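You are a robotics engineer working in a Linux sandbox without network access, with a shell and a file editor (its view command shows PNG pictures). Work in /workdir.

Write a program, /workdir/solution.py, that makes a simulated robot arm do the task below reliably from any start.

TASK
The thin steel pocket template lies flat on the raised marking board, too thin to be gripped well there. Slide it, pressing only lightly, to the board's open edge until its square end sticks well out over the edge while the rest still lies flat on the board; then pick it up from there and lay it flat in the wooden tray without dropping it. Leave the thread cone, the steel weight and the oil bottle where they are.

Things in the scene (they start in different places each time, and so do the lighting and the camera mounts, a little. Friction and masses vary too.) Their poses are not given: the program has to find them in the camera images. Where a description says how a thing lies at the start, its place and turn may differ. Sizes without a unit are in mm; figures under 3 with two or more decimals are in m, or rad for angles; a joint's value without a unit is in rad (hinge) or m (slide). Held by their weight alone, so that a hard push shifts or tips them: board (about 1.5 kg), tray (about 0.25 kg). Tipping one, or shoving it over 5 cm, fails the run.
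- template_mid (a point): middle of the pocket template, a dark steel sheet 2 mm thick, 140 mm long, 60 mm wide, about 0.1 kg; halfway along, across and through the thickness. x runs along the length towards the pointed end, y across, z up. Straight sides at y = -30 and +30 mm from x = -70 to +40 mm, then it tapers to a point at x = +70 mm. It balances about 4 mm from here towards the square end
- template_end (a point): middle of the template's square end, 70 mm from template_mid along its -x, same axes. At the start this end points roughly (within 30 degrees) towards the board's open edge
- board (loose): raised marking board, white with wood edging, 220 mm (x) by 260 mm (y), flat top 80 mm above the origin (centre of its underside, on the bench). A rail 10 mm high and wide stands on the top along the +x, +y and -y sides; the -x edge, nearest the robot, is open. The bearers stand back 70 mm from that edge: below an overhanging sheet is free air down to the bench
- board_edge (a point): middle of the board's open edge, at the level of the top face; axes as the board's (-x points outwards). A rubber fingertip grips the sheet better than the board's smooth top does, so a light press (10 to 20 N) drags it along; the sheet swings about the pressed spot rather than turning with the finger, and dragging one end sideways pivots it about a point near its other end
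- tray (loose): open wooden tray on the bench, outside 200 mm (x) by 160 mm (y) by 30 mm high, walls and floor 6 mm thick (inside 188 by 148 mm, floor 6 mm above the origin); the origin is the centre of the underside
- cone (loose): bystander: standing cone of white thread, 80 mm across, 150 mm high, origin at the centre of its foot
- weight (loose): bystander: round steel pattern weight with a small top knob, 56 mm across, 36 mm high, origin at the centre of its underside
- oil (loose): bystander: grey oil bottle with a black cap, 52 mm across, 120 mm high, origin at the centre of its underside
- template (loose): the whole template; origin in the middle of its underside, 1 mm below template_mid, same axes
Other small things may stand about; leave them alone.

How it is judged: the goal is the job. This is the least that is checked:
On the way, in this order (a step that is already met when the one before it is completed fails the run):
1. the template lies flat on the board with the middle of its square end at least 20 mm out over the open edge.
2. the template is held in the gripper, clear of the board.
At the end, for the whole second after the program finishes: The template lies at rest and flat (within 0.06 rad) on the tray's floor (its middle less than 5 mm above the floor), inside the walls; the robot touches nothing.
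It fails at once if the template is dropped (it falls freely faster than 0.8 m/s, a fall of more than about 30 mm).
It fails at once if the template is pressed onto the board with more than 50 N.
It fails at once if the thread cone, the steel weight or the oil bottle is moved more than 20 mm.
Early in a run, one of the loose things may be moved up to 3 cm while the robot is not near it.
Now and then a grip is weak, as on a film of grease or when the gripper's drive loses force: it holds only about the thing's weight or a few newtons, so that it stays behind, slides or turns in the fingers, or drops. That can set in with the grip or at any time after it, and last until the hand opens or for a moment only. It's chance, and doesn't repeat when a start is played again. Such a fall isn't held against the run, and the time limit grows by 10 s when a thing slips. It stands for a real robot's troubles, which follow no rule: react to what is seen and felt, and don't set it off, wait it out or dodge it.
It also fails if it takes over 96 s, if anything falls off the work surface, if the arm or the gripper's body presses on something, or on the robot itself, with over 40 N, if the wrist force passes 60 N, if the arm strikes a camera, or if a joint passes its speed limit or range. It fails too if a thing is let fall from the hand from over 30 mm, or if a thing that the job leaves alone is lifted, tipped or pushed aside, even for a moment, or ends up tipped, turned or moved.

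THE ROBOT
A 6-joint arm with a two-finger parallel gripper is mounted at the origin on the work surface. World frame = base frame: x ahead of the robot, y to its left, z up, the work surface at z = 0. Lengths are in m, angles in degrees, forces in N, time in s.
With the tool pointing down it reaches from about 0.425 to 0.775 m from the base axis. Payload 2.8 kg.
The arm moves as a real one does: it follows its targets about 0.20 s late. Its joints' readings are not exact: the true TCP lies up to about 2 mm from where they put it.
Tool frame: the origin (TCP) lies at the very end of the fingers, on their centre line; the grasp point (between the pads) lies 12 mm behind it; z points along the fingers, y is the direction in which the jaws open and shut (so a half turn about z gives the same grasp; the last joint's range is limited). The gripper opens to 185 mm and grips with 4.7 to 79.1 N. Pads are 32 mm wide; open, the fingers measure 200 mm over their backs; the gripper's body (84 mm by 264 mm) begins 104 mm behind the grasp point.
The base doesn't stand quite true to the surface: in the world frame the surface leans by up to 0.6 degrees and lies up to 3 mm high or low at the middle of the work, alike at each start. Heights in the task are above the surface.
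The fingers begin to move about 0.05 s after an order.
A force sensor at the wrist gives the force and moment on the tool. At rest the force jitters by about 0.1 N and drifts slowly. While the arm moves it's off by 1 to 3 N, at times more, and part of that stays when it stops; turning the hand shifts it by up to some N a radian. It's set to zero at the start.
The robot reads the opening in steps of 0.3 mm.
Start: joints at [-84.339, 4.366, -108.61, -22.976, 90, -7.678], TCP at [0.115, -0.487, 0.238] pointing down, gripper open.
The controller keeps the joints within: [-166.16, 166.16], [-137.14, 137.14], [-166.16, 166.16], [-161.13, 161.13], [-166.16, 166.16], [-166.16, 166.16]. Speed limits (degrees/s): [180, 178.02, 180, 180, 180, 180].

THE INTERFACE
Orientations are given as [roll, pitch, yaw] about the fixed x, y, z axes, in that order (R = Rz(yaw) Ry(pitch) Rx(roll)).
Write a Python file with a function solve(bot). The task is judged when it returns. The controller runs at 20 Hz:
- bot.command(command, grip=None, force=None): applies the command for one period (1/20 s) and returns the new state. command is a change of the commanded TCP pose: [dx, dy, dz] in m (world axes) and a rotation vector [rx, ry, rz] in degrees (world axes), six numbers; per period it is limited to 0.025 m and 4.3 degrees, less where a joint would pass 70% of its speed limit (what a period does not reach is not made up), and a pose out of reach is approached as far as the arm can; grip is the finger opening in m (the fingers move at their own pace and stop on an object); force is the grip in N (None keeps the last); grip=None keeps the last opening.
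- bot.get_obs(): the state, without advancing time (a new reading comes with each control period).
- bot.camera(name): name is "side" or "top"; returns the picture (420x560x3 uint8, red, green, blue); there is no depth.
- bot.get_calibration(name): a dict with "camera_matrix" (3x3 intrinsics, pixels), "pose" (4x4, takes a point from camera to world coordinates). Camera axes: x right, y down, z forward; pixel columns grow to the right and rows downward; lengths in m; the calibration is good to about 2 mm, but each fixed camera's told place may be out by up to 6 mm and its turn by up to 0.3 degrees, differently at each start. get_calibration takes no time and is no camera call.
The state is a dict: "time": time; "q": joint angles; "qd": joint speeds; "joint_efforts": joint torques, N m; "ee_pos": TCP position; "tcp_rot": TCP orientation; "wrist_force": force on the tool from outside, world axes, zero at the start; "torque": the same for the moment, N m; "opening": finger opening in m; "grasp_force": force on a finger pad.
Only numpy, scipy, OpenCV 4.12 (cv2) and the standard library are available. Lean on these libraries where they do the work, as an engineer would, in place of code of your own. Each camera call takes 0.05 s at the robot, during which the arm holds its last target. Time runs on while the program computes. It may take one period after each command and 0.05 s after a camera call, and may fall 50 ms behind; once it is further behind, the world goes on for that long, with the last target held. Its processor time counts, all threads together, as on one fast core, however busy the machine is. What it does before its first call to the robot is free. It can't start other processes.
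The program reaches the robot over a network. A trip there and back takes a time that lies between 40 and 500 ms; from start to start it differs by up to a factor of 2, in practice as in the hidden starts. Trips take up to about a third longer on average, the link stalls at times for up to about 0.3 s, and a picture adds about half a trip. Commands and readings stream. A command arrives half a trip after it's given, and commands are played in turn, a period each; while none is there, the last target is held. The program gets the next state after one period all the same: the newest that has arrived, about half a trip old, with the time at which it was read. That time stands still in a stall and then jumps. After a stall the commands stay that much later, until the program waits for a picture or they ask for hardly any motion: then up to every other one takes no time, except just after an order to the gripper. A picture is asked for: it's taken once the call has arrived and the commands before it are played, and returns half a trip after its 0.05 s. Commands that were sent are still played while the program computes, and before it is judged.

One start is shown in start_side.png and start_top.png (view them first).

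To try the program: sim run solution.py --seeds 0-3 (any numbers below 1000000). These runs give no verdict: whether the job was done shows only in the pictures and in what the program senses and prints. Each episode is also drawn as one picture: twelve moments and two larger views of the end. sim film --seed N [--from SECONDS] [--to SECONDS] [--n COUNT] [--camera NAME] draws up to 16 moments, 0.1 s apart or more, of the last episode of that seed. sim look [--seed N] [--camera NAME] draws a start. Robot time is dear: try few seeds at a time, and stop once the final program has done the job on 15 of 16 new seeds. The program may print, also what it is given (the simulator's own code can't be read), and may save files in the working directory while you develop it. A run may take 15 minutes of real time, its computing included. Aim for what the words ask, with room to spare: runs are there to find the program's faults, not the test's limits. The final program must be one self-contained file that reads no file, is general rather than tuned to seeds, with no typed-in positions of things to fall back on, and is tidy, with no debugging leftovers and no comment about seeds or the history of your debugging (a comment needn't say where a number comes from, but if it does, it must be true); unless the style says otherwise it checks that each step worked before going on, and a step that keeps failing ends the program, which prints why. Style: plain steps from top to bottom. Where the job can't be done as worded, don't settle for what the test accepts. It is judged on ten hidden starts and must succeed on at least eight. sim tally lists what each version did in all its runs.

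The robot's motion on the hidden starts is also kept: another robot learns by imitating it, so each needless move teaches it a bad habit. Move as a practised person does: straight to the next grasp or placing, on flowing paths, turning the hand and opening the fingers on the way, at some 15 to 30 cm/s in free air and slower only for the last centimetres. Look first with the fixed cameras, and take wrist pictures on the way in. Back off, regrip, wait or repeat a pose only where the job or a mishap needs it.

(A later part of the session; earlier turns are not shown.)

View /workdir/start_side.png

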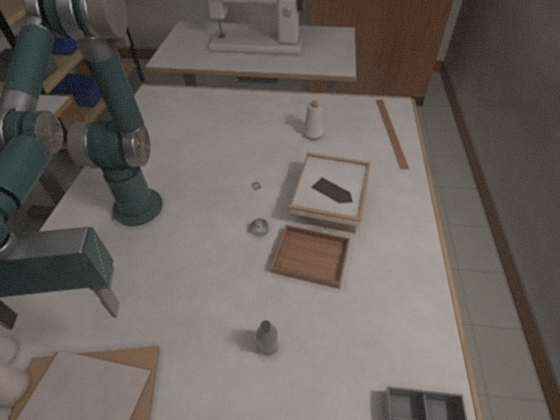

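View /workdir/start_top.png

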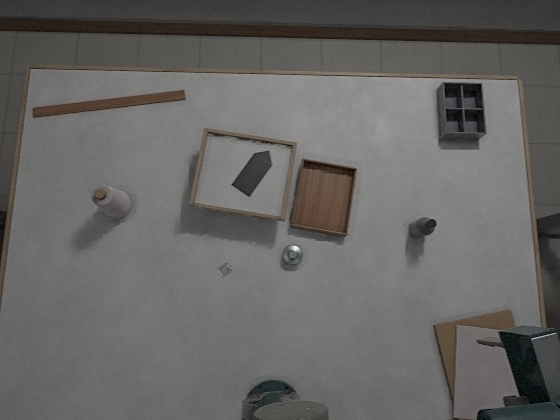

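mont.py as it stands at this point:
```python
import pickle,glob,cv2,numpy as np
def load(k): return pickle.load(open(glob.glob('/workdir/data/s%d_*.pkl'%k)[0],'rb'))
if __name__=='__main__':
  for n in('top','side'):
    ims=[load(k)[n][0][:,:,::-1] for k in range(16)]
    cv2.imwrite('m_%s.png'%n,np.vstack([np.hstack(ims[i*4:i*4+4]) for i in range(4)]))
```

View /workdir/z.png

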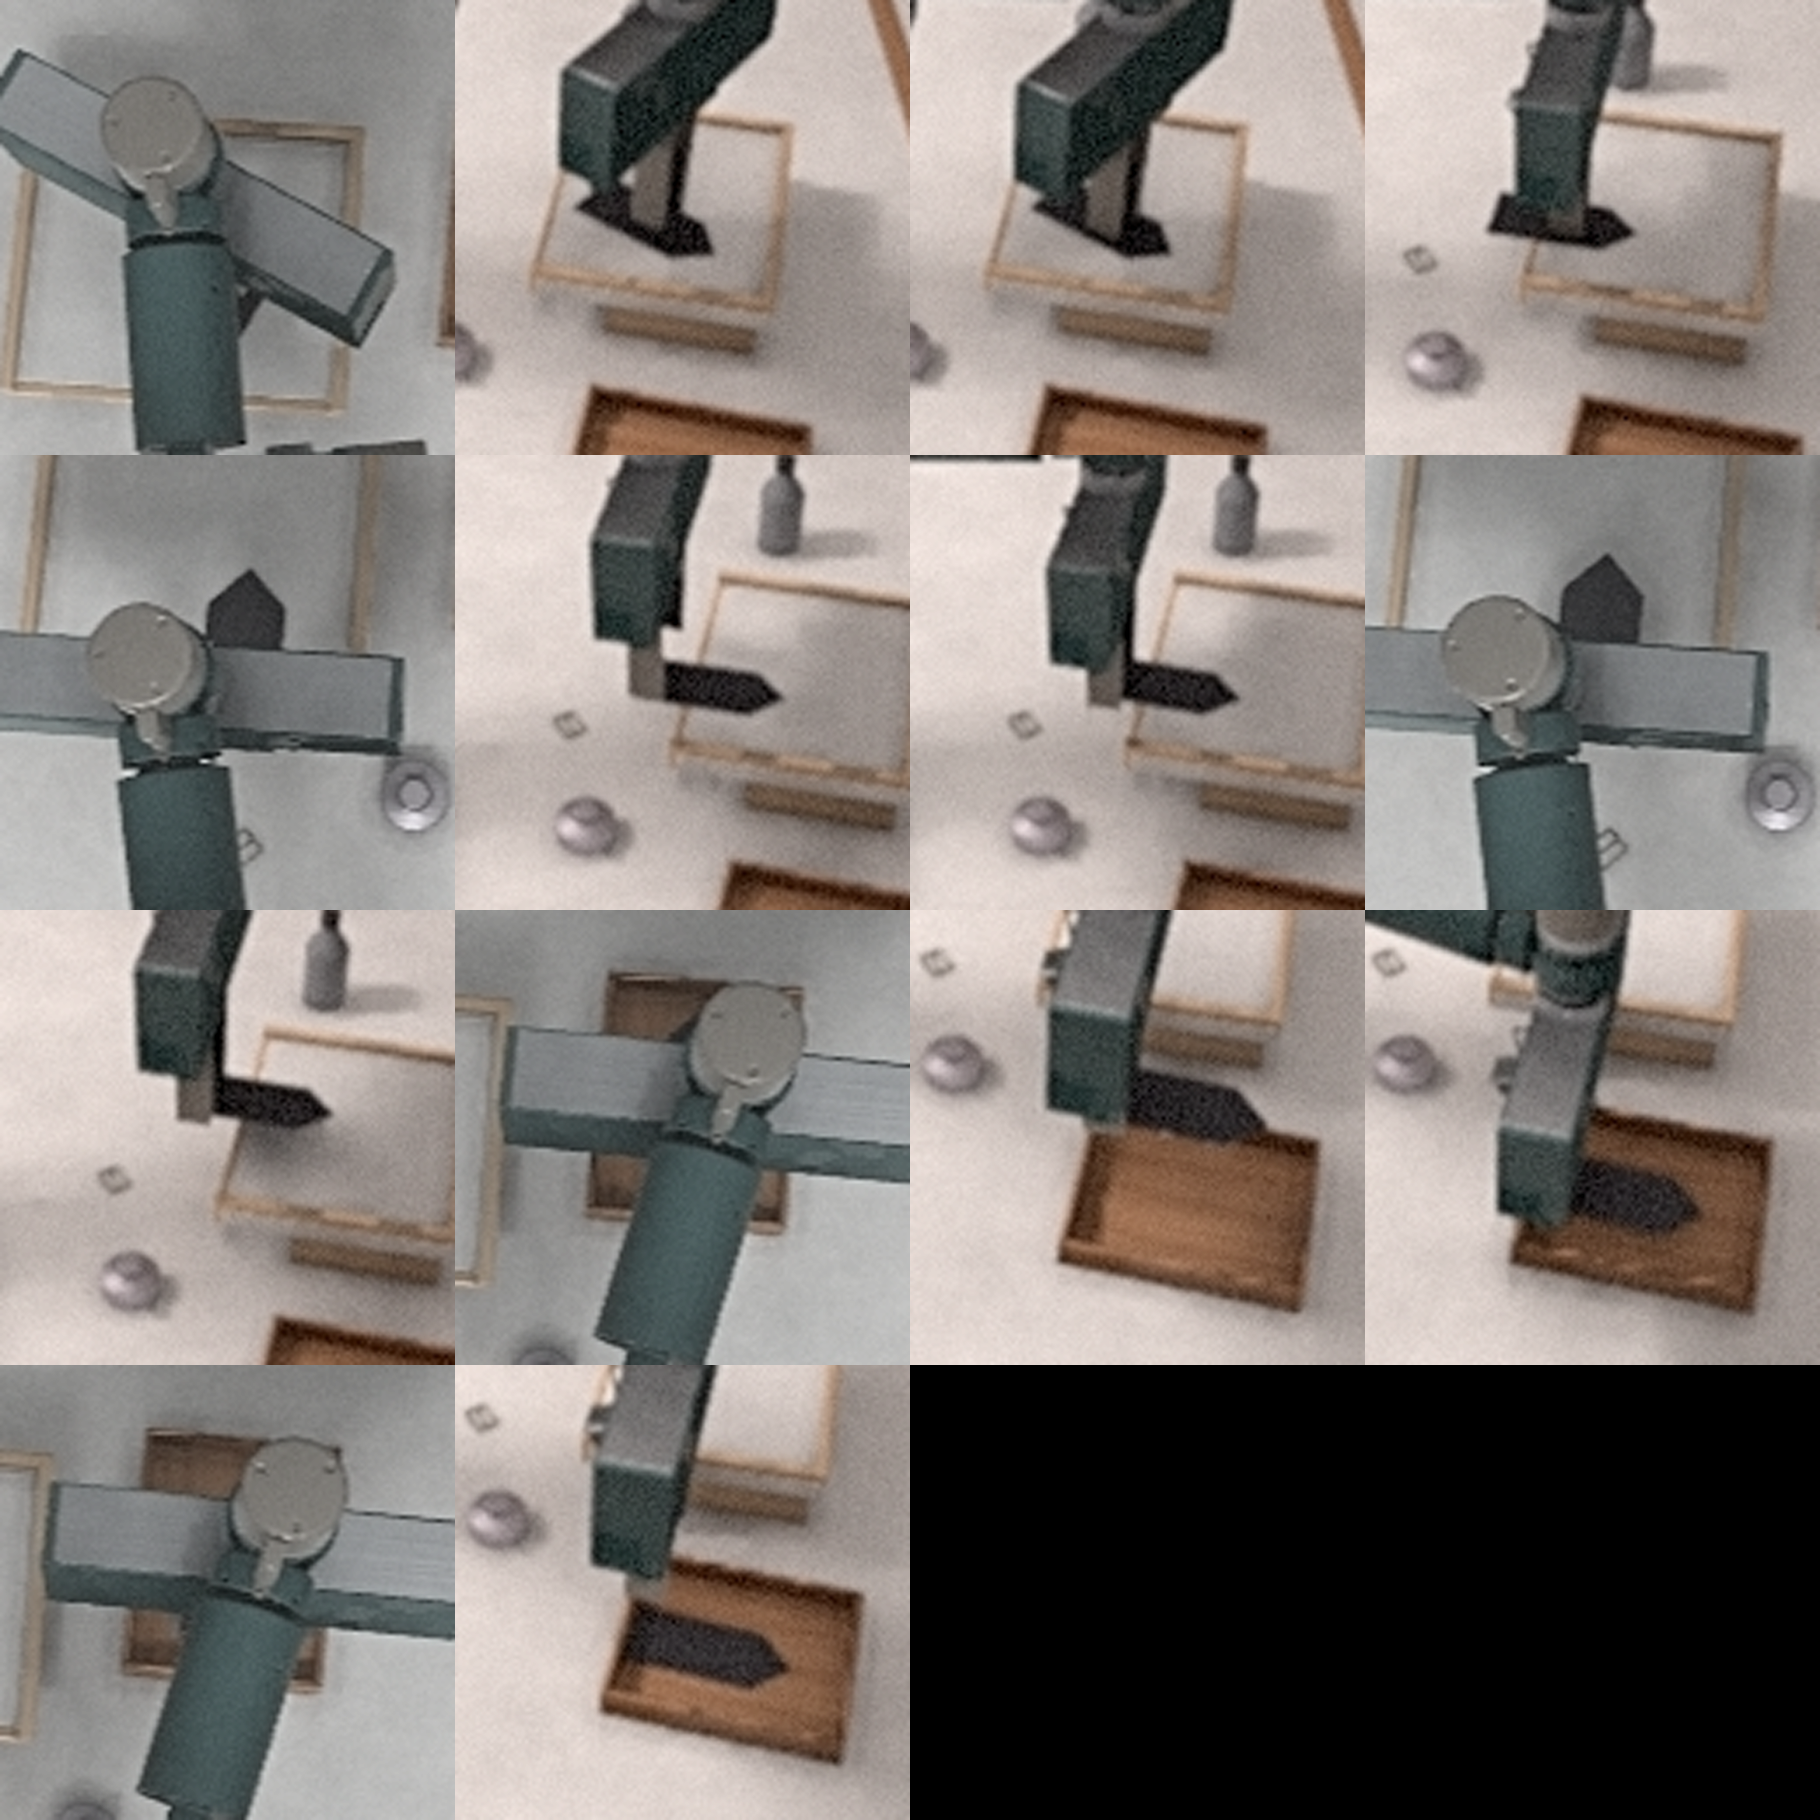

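```bash
cd /workdir; cat > part_vis.py <<'E'
"""Slide the pocket template over the board's open edge, pick it up there and lay it in the tray.

Two spread fingertips drag the sheet out and square it to the edge. The hand, pointing down, then
takes the overhang by its two long edges, so the sheet stays level all the way to the tray's floor.

Lengths are in m and angles in rad. A pose is [x, y, z, roll, pitch, yaw].
"""
from collections import namedtuple
from itertools import product

import cv2
import numpy as np
from scipy.ndimage import gaussian_filter1d
from scipy.optimize import least_squares
from scipy.spatial.transform import Rotation

cv2.setNumThreads(1)

# The things
SHEET = np.array([(-0.07, -0.03), (0.04, -0.03), (0.07, 0.0), (0.04, 0.03), (-0.07, 0.03)])
SHEET_WIDTH, SHEET_THICKNESS = 0.060, 0.002
BOARD_HALF, BOARD_TOP, RAIL = np.array([0.11, 0.13]), 0.080, 0.010
TRAY_HALF, TRAY_RIM, TRAY_WALL = np.array([0.10, 0.08]), 0.030, 0.006

# The hand
PAD_HALF, FINGER_THICKNESS = 0.016, 0.008
BODY_HALF, BODY_START = np.array([0.042, 0.132]), 0.116


class Failure(Exception):
    """A step did not work and cannot be put right."""


# ---------------------------------------------------------------- geometry

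def flat_pose(xy, z, yaw):
    return np.array([xy[0], xy[1], z, 0.0, 0.0, yaw])


def turn(pose):
    return Rotation.from_euler("xyz", pose[3:])


def to_world(pose, points):
    return np.asarray(points) @ turn(pose).as_matrix().T + pose[:3]


def to_local(pose, points):
    return (np.asarray(points) - pose[:3]) @ turn(pose).as_matrix()


def rectangle(half):
    return np.array([(-1, -1), (1, -1), (1, 1), (-1, 1)]) * half


def box(half, z0, z1):
    return np.array(list(product((-half[0], half[0]), (-half[1], half[1]), (z0, z1))))


def outline(polygon, z, step):
    """Points along the sides of a polygon at height z, and the sides' directions there."""
    corners = np.c_[polygon, np.full(len(polygon), z)]
    points, tangents = [], []
    for a, b in zip(corners, np.roll(corners, -1, axis=0)):
        length = np.linalg.norm(b - a)
        along = np.linspace(0.006, length - 0.006, int(length / step))
        points.append(a + np.outer(along, (b - a) / length))
        tangents.append(np.tile((b - a) / length, (len(along), 1)))
    return np.vstack(points), np.vstack(tangents)


# ---------------------------------------------------------------- seeing

# How a thing shows in a picture: along its outline there is a step (order 1) or a stripe
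# (order 2) of at least the given contrast in one of the view's layers. Where the outline
# faces the camera, its silhouette lies `depth` lower.
Model = namedtuple("Model", "points tangents layer order contrast depth")
SHEET_MODEL = Model(*outline(SHEET, SHEET_THICKNESS / 2, 0.004), "tone", 1, 0.03, 0.0)
TRAY_MODEL = Model(*outline(rectangle(TRAY_HALF), TRAY_RIM, 0.008), "wood", 1, 0.012, TRAY_RIM)
BOARD_MODEL = Model(*outline(rectangle(BOARD_HALF - RAIL / 2), BOARD_TOP + RAIL / 2, 0.008),
                    "wood", 2, 0.001, 0.0)
FLAT, FREE = [0, 1, 5], [0, 1, 2, 3, 4, 5]


class View:
    """One picture with its calibration, split into the layers that the things show in."""

    def __init__(self, image, calibration, shift, arm_hulls):
        self.matrix = np.asarray(calibration["camera_matrix"])
        self.axes = np.asarray(calibration["pose"])[:3, :3]
        self.eye = np.asarray(calibration["pose"])[:3, 3] + shift
        rgb = cv2.GaussianBlur(image.astype(np.float32), (0, 0), 0.6)
        rgb /= np.percentile(rgb[120:320:4, 150:420:4], 70, axis=(0, 1)).astype(np.float32)
        red, blue = rgb[..., 0], rgb[..., 2]
        wood = (red - blue) / (red + blue + 0.1)
        self.layers = {"tone": cv2.log(rgb + 0.25), "wood": wood, "steel": 1 - red - 2 * wood,
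                       "clear": np.ones_like(wood)}
        for hull in arm_hulls:
            cv2.fillConvexPoly(self.layers["clear"], cv2.convexHull(np.int32(self.project(hull))), 0)

    def project(self, points):
        rays = (points - self.eye) @ self.axes @ self.matrix.T
        return rays[..., :2] / rays[..., 2:]

    def sample(self, layer, pixels):
        return cv2.remap(self.layers[layer], pixels.astype(np.float32), None, cv2.INTER_LINEAR)


def search(views, layer, shape, centre, half, yaws, cell=0.004):
    """Coarse flat pose where a shape, given as (polygon, sign) pairs painted in turn, matches best.

    The views are laid out on the level plane through `centre`, within `half` of it.
    """
    radius = int(np.linalg.norm(shape[0][0], axis=1).max() / cell) + 1
    nx, ny = (np.asarray(half) / cell).astype(int) + radius
    x, y = np.meshgrid(np.arange(-nx, nx + 1), np.arange(-ny, ny + 1))
    grid = centre + cell * np.dstack([x, y, 0 * x])
    total = seen = 0
    for view in views:
        pixels = view.project(grid)
        clear = view.sample("clear", pixels)
        total, seen = total + clear * view.sample(layer, pixels), seen + clear
    plan = total / np.maximum(seen, 1)
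    best_score, best = -np.inf, None
    for yaw in yaws:
        kernel = np.zeros((2 * radius + 1, 2 * radius + 1), np.float32)
        spin = Rotation.from_euler("z", yaw).as_matrix()[:2, :2]
        for polygon, sign in shape:
            cv2.fillPoly(kernel, [np.int32(16 * (polygon @ spin.T / cell + radius))], sign, shift=4)
        for part in (kernel > 0, kernel < 0):
            kernel[part] /= part.sum()
        _, score, _, (col, row) = cv2.minMaxLoc(cv2.matchTemplate(plan, kernel, cv2.TM_CCORR))
        if score > best_score:
            best_score, best = score, flat_pose(grid[row + radius, col + radius], centre[2], yaw)
    return best


def trace(view, model, pose, reach):
    """Look up to `reach` pixels to either side of a model's outline for the real one.

    Returns the model points that were matched, their pixels and normals in the picture, and
    how many points are in sight.
    """
    outward = np.cross(model.tangents, (0, 0, 1))
    facing = np.sum((to_local(pose, view.eye) - model.points) * outward, axis=1) > 0
    points = model.points - np.outer(facing, (0, 0, model.depth))
    pixels = view.project(to_world(pose, points))
    along = view.project(to_world(pose, points + 0.001 * model.tangents)) - pixels
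    normals = along[:, ::-1] * (1, -1) / np.linalg.norm(along, axis=1, keepdims=True)
    offsets = np.arange(-reach - 3, reach + 3.1, 0.25)
    lines = pixels[:, None] + offsets[:, None] * normals[:, None]
    slope = np.atleast_3d(view.sample(model.layer, lines))
    slope = gaussian_filter1d(slope, 3.0 * model.order, axis=1, order=model.order, mode="nearest")
    slope = slope[:, 12:-12] * 4 ** model.order
    response = np.linalg.norm(slope, axis=2) if model.order == 1 else -slope[..., 0]
    peak = response.argmax(axis=1)
    in_sight = view.sample("clear", lines[:, 8:-8]).min(axis=1) > 0.5
    hit = in_sight & (response.max(axis=1) > model.contrast) & (peak > 0) & (peak < response.shape[1] - 1)
    return points[hit], lines[hit, peak[hit] + 12], normals[hit], in_sight.sum()


def misses(views, traces, pose):
    """Distances in pixels from the traced outlines to the model at this pose."""
    return np.concatenate([np.sum((view.project(to_world(pose, points)) - pixels) * normals, axis=1)
                           for view, (points, pixels, normals, _) in zip(views, traces)])


def support(views, model, pose):
    """Share of the outline in sight that the pictures confirm; low if too little is in sight."""
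    traces = [trace(view, model, pose, 3) for view in views]
    in_sight = max(sum(t[3] for t in traces), 0.25 * len(model.points))
    return np.sum(np.abs(misses(views, traces, pose)) < 1.3) / in_sight


def fit(views, model, guess, free=FLAT, reaches=(4, 2.5)):
    """Refine the free entries of a pose on the outline. Returns the pose and its support."""
    pose = np.array(guess, float)
    units = np.array([0.01, 0.01, 0.01, 0.15, 0.15, 0.15])
    basis = np.diag(units)[free]
    for reach in reaches:
        traces = [trace(view, model, pose, reach) for view in views]
        result = least_squares(lambda step: np.r_[misses(views, traces, pose + step @ basis), 0.3 * step],
                               np.zeros(len(free)), loss="soft_l1", f_scale=0.7, max_nfev=8, ftol=1e-3)
        pose = pose + result.x @ basis
    return pose, support(views, model, pose)


def find_board(views, centre, half, yaws):
    shape = [(rectangle(BOARD_HALF + RAIL), -1), (rectangle(BOARD_HALF), 1), (rectangle(BOARD_HALF - RAIL), -1),
             (rectangle(BOARD_HALF - 2 * RAIL), 0)]
    guess = search(views, "wood", shape, np.r_[centre[:2], BOARD_TOP + RAIL / 2], half, yaws)
    return fit(views, BOARD_MODEL, flat_pose(guess, 0.0, guess[5]))


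def find_tray(views, centre, half, yaws):
    shape = [(rectangle(TRAY_HALF + 0.016), -1), (rectangle(TRAY_HALF), 1)]
    guess = search(views, "wood", shape, np.r_[centre[:2], TRAY_RIM / 2], half, yaws)
    return fit(views, TRAY_MODEL, flat_pose(guess, 0.0, guess[5]))


def find_sheet(views, centre, half, yaws):
    shape = [(SHEET * (1.15, 1.35), -1), (SHEET, 1)]
    return fit(views, SHEET_MODEL, search(views, "steel", shape, centre[:3], half, yaws))


def fan(middle, degrees, step=3):
    return middle + np.radians(np.arange(-degrees, degrees + 1, step))
E
cat > part_hull.py <<'E'

def arm_hulls(state):
    """Convex lumps, as corner points, that together cover the fingers, the hand and the forearm."""
    tool = np.r_[state["ee_pos"], np.radians(state["tcp_rot"])]
    wrist = to_world(tool, (0, 0, -0.33))
    reach = np.hypot(*wrist[:2])
    forearm = flat_pose(wrist / 2, wrist[2], np.arctan2(wrist[1], wrist[0]))
    return [to_world(tool, box((PAD_HALF + 0.003, state["opening"] / 2 + 0.011), 0.002, -BODY_START)),
            to_world(tool, box(BODY_HALF + 0.003, 0.003 - BODY_START, -0.21)),
            to_world(tool, box((0.045, 0.045), -0.21, -0.40)),
            to_world(forearm, box((reach / 2, 0.05), -0.04, 0.05)),
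            to_world(forearm, box((reach / 2 - 0.09, 0.10), -0.05, 0.08) - (0.09, 0.06, 0))]
E
cat > t3.py <<'E'
exec(open('part_vis.py').read()); exec(open('part_hull.py').read())
from mont import load; import time,pickle
np.set_printoptions(suppress=True,precision=1,linewidth=200)
U=np.array([1000,1000,57.3]);f=lambda p:p[FLAT]*U
for k in range(16):
    d=load(k); t0=time.time(); H=arm_hulls(d['obs'])
    v=View(d['top'][0],d['top_cal'],0,H);w=View(d['side'][0],d['side_cal'],0,H)
    b,q1=find_board([v],[.6,0],(.2,.35),fan(0,30)); t,q2=find_tray([v],[.6,0],(.2,.35),fan(0,30))
    s,q3=find_sheet([v],b+[0,0,.08,0,0,0],(.07,.1),fan(b[5],48,4)); dt=time.time()-t0
    b2,r1=find_board([w],b,(.02,.02),[b[5]]); t2,r2=find_tray([w],t,(.02,.02),[t[5]]); s2,r3=find_sheet([w],s,(.04,.04),fan(s[5],12))
    s3,r4=fit([w],SHEET_MODEL,s+b2-b)
    print(k,f(b),f(t),f(s),'%.2f %.2f %.2f  %.2fs'%(q1,q2,q3,dt),'|',f(b2-b),f(t2-t),f(s2-s),f(s3-s),'%.2f %.2f %.2f %.2f'%(r1,r2,r3,r4), '| null %.2f %.2f'%(fit([w],SHEET_MODEL,s+[.01,.025,0,0,0,0])[1],fit([w],SHEET_MODEL,s+[.025,0,0,0,0,0])[1]))
log,pics,b,t,s=pickle.load(open('e1.pkl','rb'));ims=[]
for n,im,c,o in pics[2:]:
    v=View(im,c,0,arm_hulls(o)); im=cv2.convertScaleAbs(im[:,:,::-1].copy(),alpha=1.4)
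    cv2.drawContours(im,cv2.findContours(np.uint8(v.layers['clear']<.5),cv2.RETR_LIST,cv2.CHAIN_APPROX_NONE)[0],-1,(0,0,255),1)
    ims.append(cv2.resize(im[20:340,120:440],None,fx=1.5,fy=1.5))
while len(ims)%4: ims.append(ims[0]*0)
cv2.imwrite('z.png',np.vstack([np.hstack(ims[i:i+4]) for i in range(0,len(ims),4)]))
E
python3 t3.py
```

View /workdir/z.png

```text
0 [619.3 132.2  -2.6] [667.5 195.9  -0.6] [648.6 108.1  -0. ] 0.38 0.44 0.22  0.07s | [15.8 -4.7  0.5] [ 2.2 -7.9 -2.9] [-27.4  38.9  -7.1] [ 11.5 -19.4   0.8] 0.18 0.60 0.35 0.49 | null 0.35 0.10
1 [635.5 172.  -12.6] [ 577.8 -125.3    5.8] [656.2 195.5   6.1] 1.00 0.88 1.00  0.07s | [-5.2 -2.3  1.2] [-6.2  3.6  2.1] [-7.4 -0.4 -0.4] [-7.4 -0.4 -0.4] 0.97 0.40 1.00 1.00 | null 0.46 0.61
2 [598.3 174.4 -10.5] [ 562.6 -198.9  -13.3] [606.6 180.5 -13.6] 0.99 0.67 1.00  0.07s | [0.8 2.4 0.6] [ 5.7 10.6  0.7] [-3.8  6.4  3. ] [-3.8  6.4  3.2] 0.99 0.58 0.87 0.87 | null 0.75 0.53
3 [ 516.5 -151.9    1.7] [537.2 161.   -9.9] [ 509.7 -159.1   -1.4] 0.96 0.97 1.00  0.06s | [ 2.8  1.3 -0.1] [1.1 4.5 0.8] [ 1.8  3.4 -0.6] [ 1.7  3.4 -0.5] 0.97 0.50 1.00 1.00 | null 0.58 0.60
4 [622.4 216.7 -10.9] [ 577.5 -170.6   -8.6] [631.7 247.9 -14.3] 1.00 0.51 1.00  0.06s | [1.9 0.6 0.4] [-4.9 -1.1 -0.7] [-0.2  1.9 -0.4] [-0.2  1.8 -0.3] 0.99 0.71 1.00 1.00 | null 1.00 0.58
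5 [ 617.1 -129.4   -5.5] [653.1 113.2 -13.3] [ 635.5 -117.5   -9. ] 0.99 0.74 1.00  0.06s | [2.7 0.8 0.1] [-0.8 30.9  4.5] [0.4 2.8 0.3] [0.3 2.7 0.2] 0.97 0.52 1.00 1.00 | null 1.00 0.62
6 [599.4 162.9  -3.1] [ 616.9 -116.2   -4.8] [587.2 128.2 -28.3] 1.00 0.89 1.00  0.06s | [6.6 3.8 0.2] [ 8.8  7.6 -1.5] [ 5.   6.2 -0.8] [ 5.1  6.1 -0.6] 1.00 0.59 1.00 1.00 | null 1.00 0.91
7 [ 578.9 -101.8   -6.8] [611.3 180.7   8.5] [ 580.5 -117.6  -19.4] 0.98 0.81 1.00  0.06s | [-0.   1.9 -0. ] [-2.6  0.5  0.9] [-2.1  4.8 -0.3] [-2.1  4.8 -0.3] 0.99 0.73 1.00 1.00 | null 0.83 0.51
8 [587.3 201.5   6.9] [ 631.7 -206.3   -4.2] [591.2 180.3  -9. ] 0.97 0.82 1.00  0.06s | [-1.2 -6.7  0.2] [ 4.3 -6.4  0.2] [-2.3 -4.7 -0.6] [-2.3 -4.6 -0.6] 1.00 0.71 1.00 1.00 | null 1.00 0.55
9 [ 642.9 -143.4    7. ] [581.3 133.1  11.6] [ 643.3 -141.8  -18.6] 0.91 0.91 1.00  0.06s | [-8.6  0.3  0.1] [-12.    3.8   2.5] [-10.8   1.2   0.3] [-10.8   1.2   0.3] 0.99 0.66 1.00 1.00 | null 0.15 0.45
10 [601.6 156.3  -9.1] [ 627.4 -226.6   11.4] [621.5 181.7  -5.1] 1.00 0.41 1.00  0.06s | [-0.9 12.3  0.7] [-6.2  9.3 -1.9] [-3.6 13.4 -0.2] [-3.6 13.4 -0.2] 0.99 0.82 1.00 1.00 | null 1.00 0.57
11 [550.7 199.2 -11.8] [ 525.3 -150.   -10.4] [554.2 187.8  -3.4] 0.99 0.93 1.00  0.06s | [ 9.6  4.3 -0. ] [12.4 -0.5 -0.1] [ 6.3  5.7 -0.2] [ 6.3  5.7 -0.2] 0.97 1.00 1.00 1.00 | null 1.00 1.00
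12 [ 631.3 -183.6   -8.3] [631.1 215.6 -10.4] [ 640.6 -228.3  -28.4] 0.98 0.52 1.00  0.06s | [-1.1 -3.1  0.5] [-6.2 -4.7 -0.3] [-4.4  1.5  0.2] [-4.3  1.5  0.2] 1.00 0.83 1.00 1.00 | null 0.21 0.54
13 [590.5 -89.5  -6.1] [594.5 189.3 -14.1] [ 604.6 -107.3  -27.7] 0.99 0.87 1.00  0.06s | [-7.7 -2.1  0.3] [-4.7  1.   1. ] [-10.    0.5  -0.2] [-9.9  0.5 -0.3] 1.00 0.56 1.00 1.00 | null 0.13 0.45
14 [629.5 237.2   6.5] [668.7 192.1   3.6] [597.6 249.2  24.8] 0.36 0.47 0.28  0.06s | [  1.8 -14.4   0.2] [-2.8 -9.9  4.3] [ 31.8 -27.3 -19.2] [ 18.5 -28.7 -13.1] 0.25 0.47 0.34 0.26 | null 0.08 0.31
15 [623.7 154.1 -11.4] [ 573.2 -156.4   -4.4] [645.3 172.7  -8.8] 0.99 1.00 1.00  0.06s | [ 0.9 -3.1 -0.1] [-1.4 -2.6 -0.7] [-0.4 -2.7 -0.5] [-0.4 -2.8 -0.6] 0.99 0.51 1.00 1.00 | null 0.60 0.65
```

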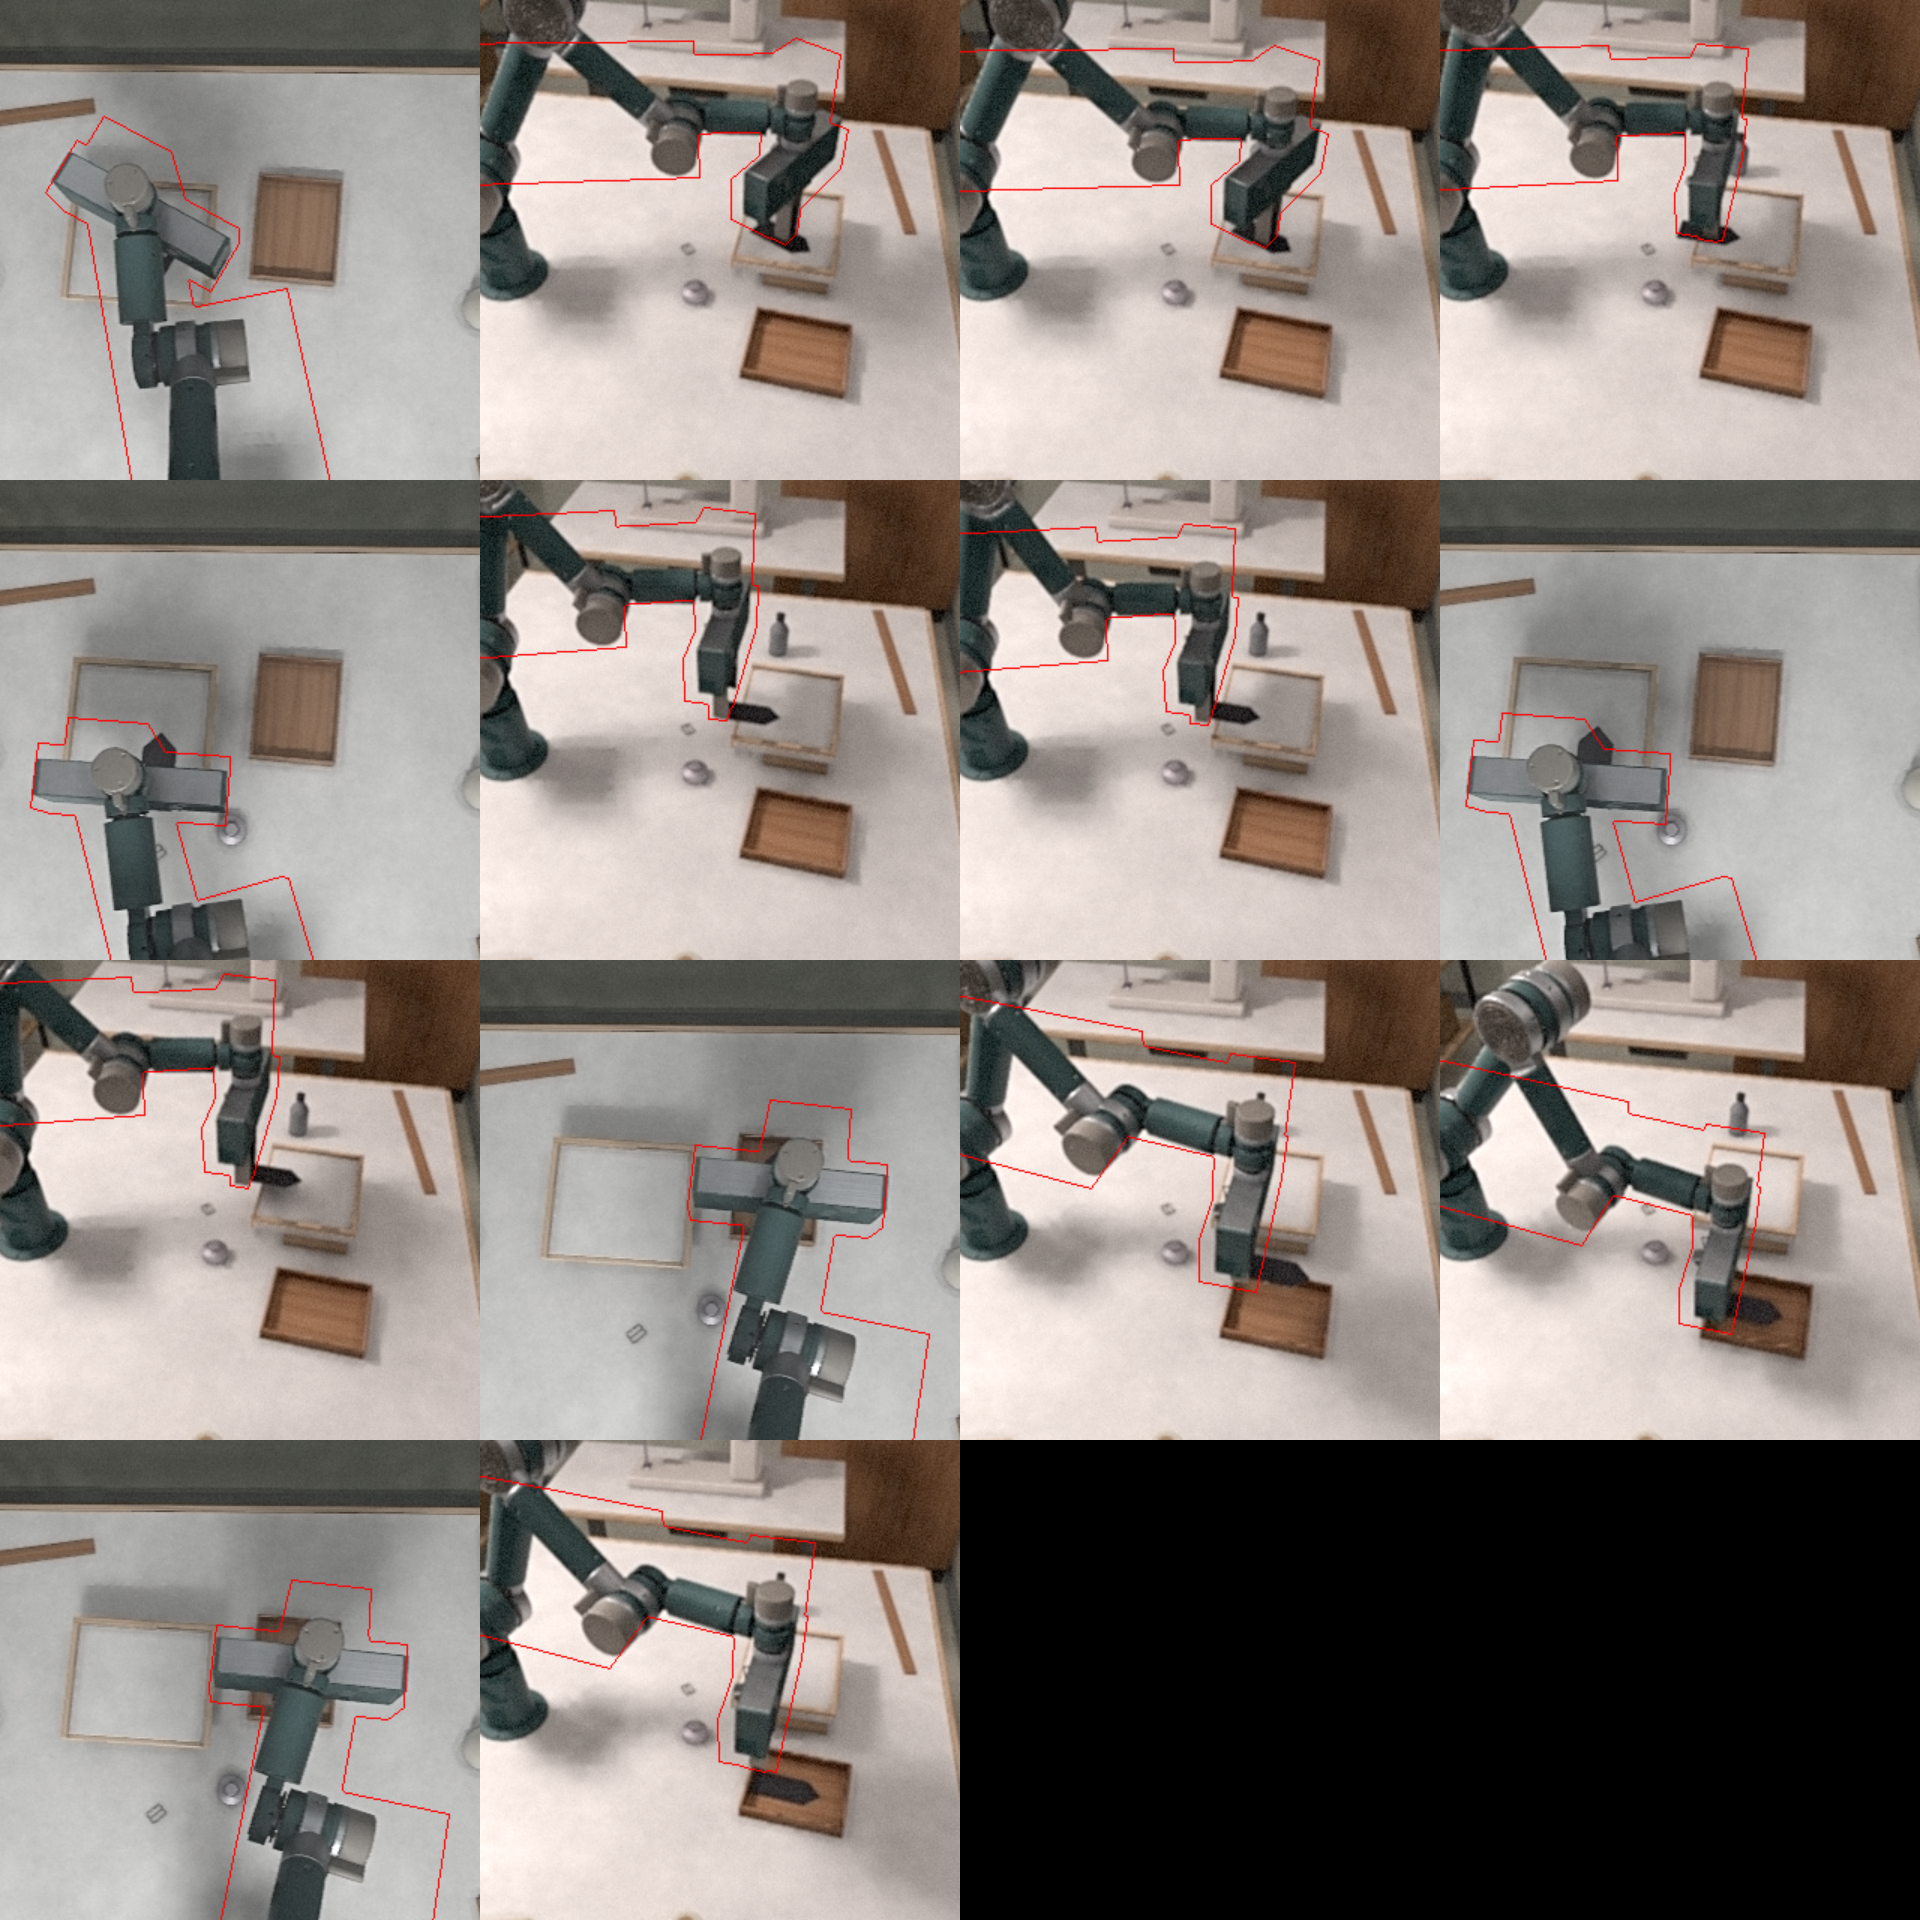

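```bash
cd /workdir; cat > part_hull.py <<'E'

def arm_hulls(state):
    """Convex lumps, as corner points, that together cover the fingers, the hand and the forearm."""
    tool = np.r_[state["ee_pos"], np.radians(state["tcp_rot"])]
    wrist = to_world(tool, (0, 0, -0.25))
    reach = np.hypot(*wrist[:2])
    forearm = flat_pose(wrist / 2, wrist[2], np.arctan2(wrist[1], wrist[0]))
    return [to_world(tool, box((PAD_HALF + 0.002, state["opening"] / 2 + 0.01), 0.0, -BODY_START)),
            to_world(tool, box(BODY_HALF, -BODY_START, -0.19)),
            to_world(tool, box((0.04, 0.04), -0.19, -0.32)),
            to_world(forearm, box((reach / 2, 0.045), -0.04, 0.05)),
            to_world(forearm, box((reach / 2 - 0.09, 0.10), -0.05, 0.08) - (0.09, 0.06, 0))]
E
cat > t4.py <<'E'
src=open('part_vis.py').read(); 
from mont import load
import numpy as np
np.set_printoptions(suppress=True,precision=1,linewidth=200)
for name in ['np.minimum(wood,.12)','red-blue','np.minimum(red-blue,.2)','red-blue+.5*(1-blue)','red-blue+(1-blue)']:
  exec(src.replace('"clear": np','"tr": %s,"fr":np.minimum(wood,.12), "clear": np'%name).replace('0.008), "wood", 1','0.008), "tr", 1').replace('search(views, "wood"','search(views, "fr"')); exec(open('part_hull.py').read())
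  E=[];Q=[]
  for k in range(16):
    d=load(k); H=arm_hulls(d['obs'])
    v=View(d['top'][0],d['top_cal'],0,H);w=View(d['side'][0],d['side_cal'],0,H)
    b,q1=find_board([v],[.6,0],(.2,.35),fan(0,30)); t,q2=find_tray([v],[.6,0],(.2,.35),fan(0,30))
    s,q3=find_sheet([v],b+[0,0,.08,0,0,0],(.07,.1),fan(b[5],48,4))
    s2,r3=find_sheet([w],s,(.02,.02),[s[5]]); t2,r2=fit([w],TRAY_MODEL,t+s2-s)
    E.append(((t2-t)-(s2-s))[FLAT]*[1000,1000,57]);Q.append([q1,q2,r2])
  print(name,np.mean(E,0),np.std(E,0),np.abs(E).max(0),np.min(Q,0)*100,np.mean(Q,0)*100)
E
python3 t4.py
```

```text
np.minimum(wood,.12) [ 0.7 -2.5  0.1] [1.9 1.9 1. ] [4.  5.  3.3] [ 91.2 100.   63.3] [ 98.4 100.   93.5]
red-blue [-0.7 -2.1 -0. ] [2. 3. 1.] [4.7 8.3 3. ] [ 91.2 100.   64.4] [ 98.4 100.   91.2]
np.minimum(red-blue,.2) [-0.6 -2.  -0. ] [2.1 3.  1. ] [4.4 7.8 3. ] [ 91.2 100.   64.4] [ 98.4 100.   91.5]
red-blue+.5*(1-blue) [ 1.6 -2.8  0.1] [2.1 2.5 1. ] [6.1 8.6 3. ] [91.2 58.9 57.8] [98.4 91.  92.4]
red-blue+(1-blue) [ 0.7 -2.8 -0.1] [3.1 3.  0.9] [7.1 9.9 3. ] [91.2 57.8 53.3] [98.4 87.4 91.1]
```

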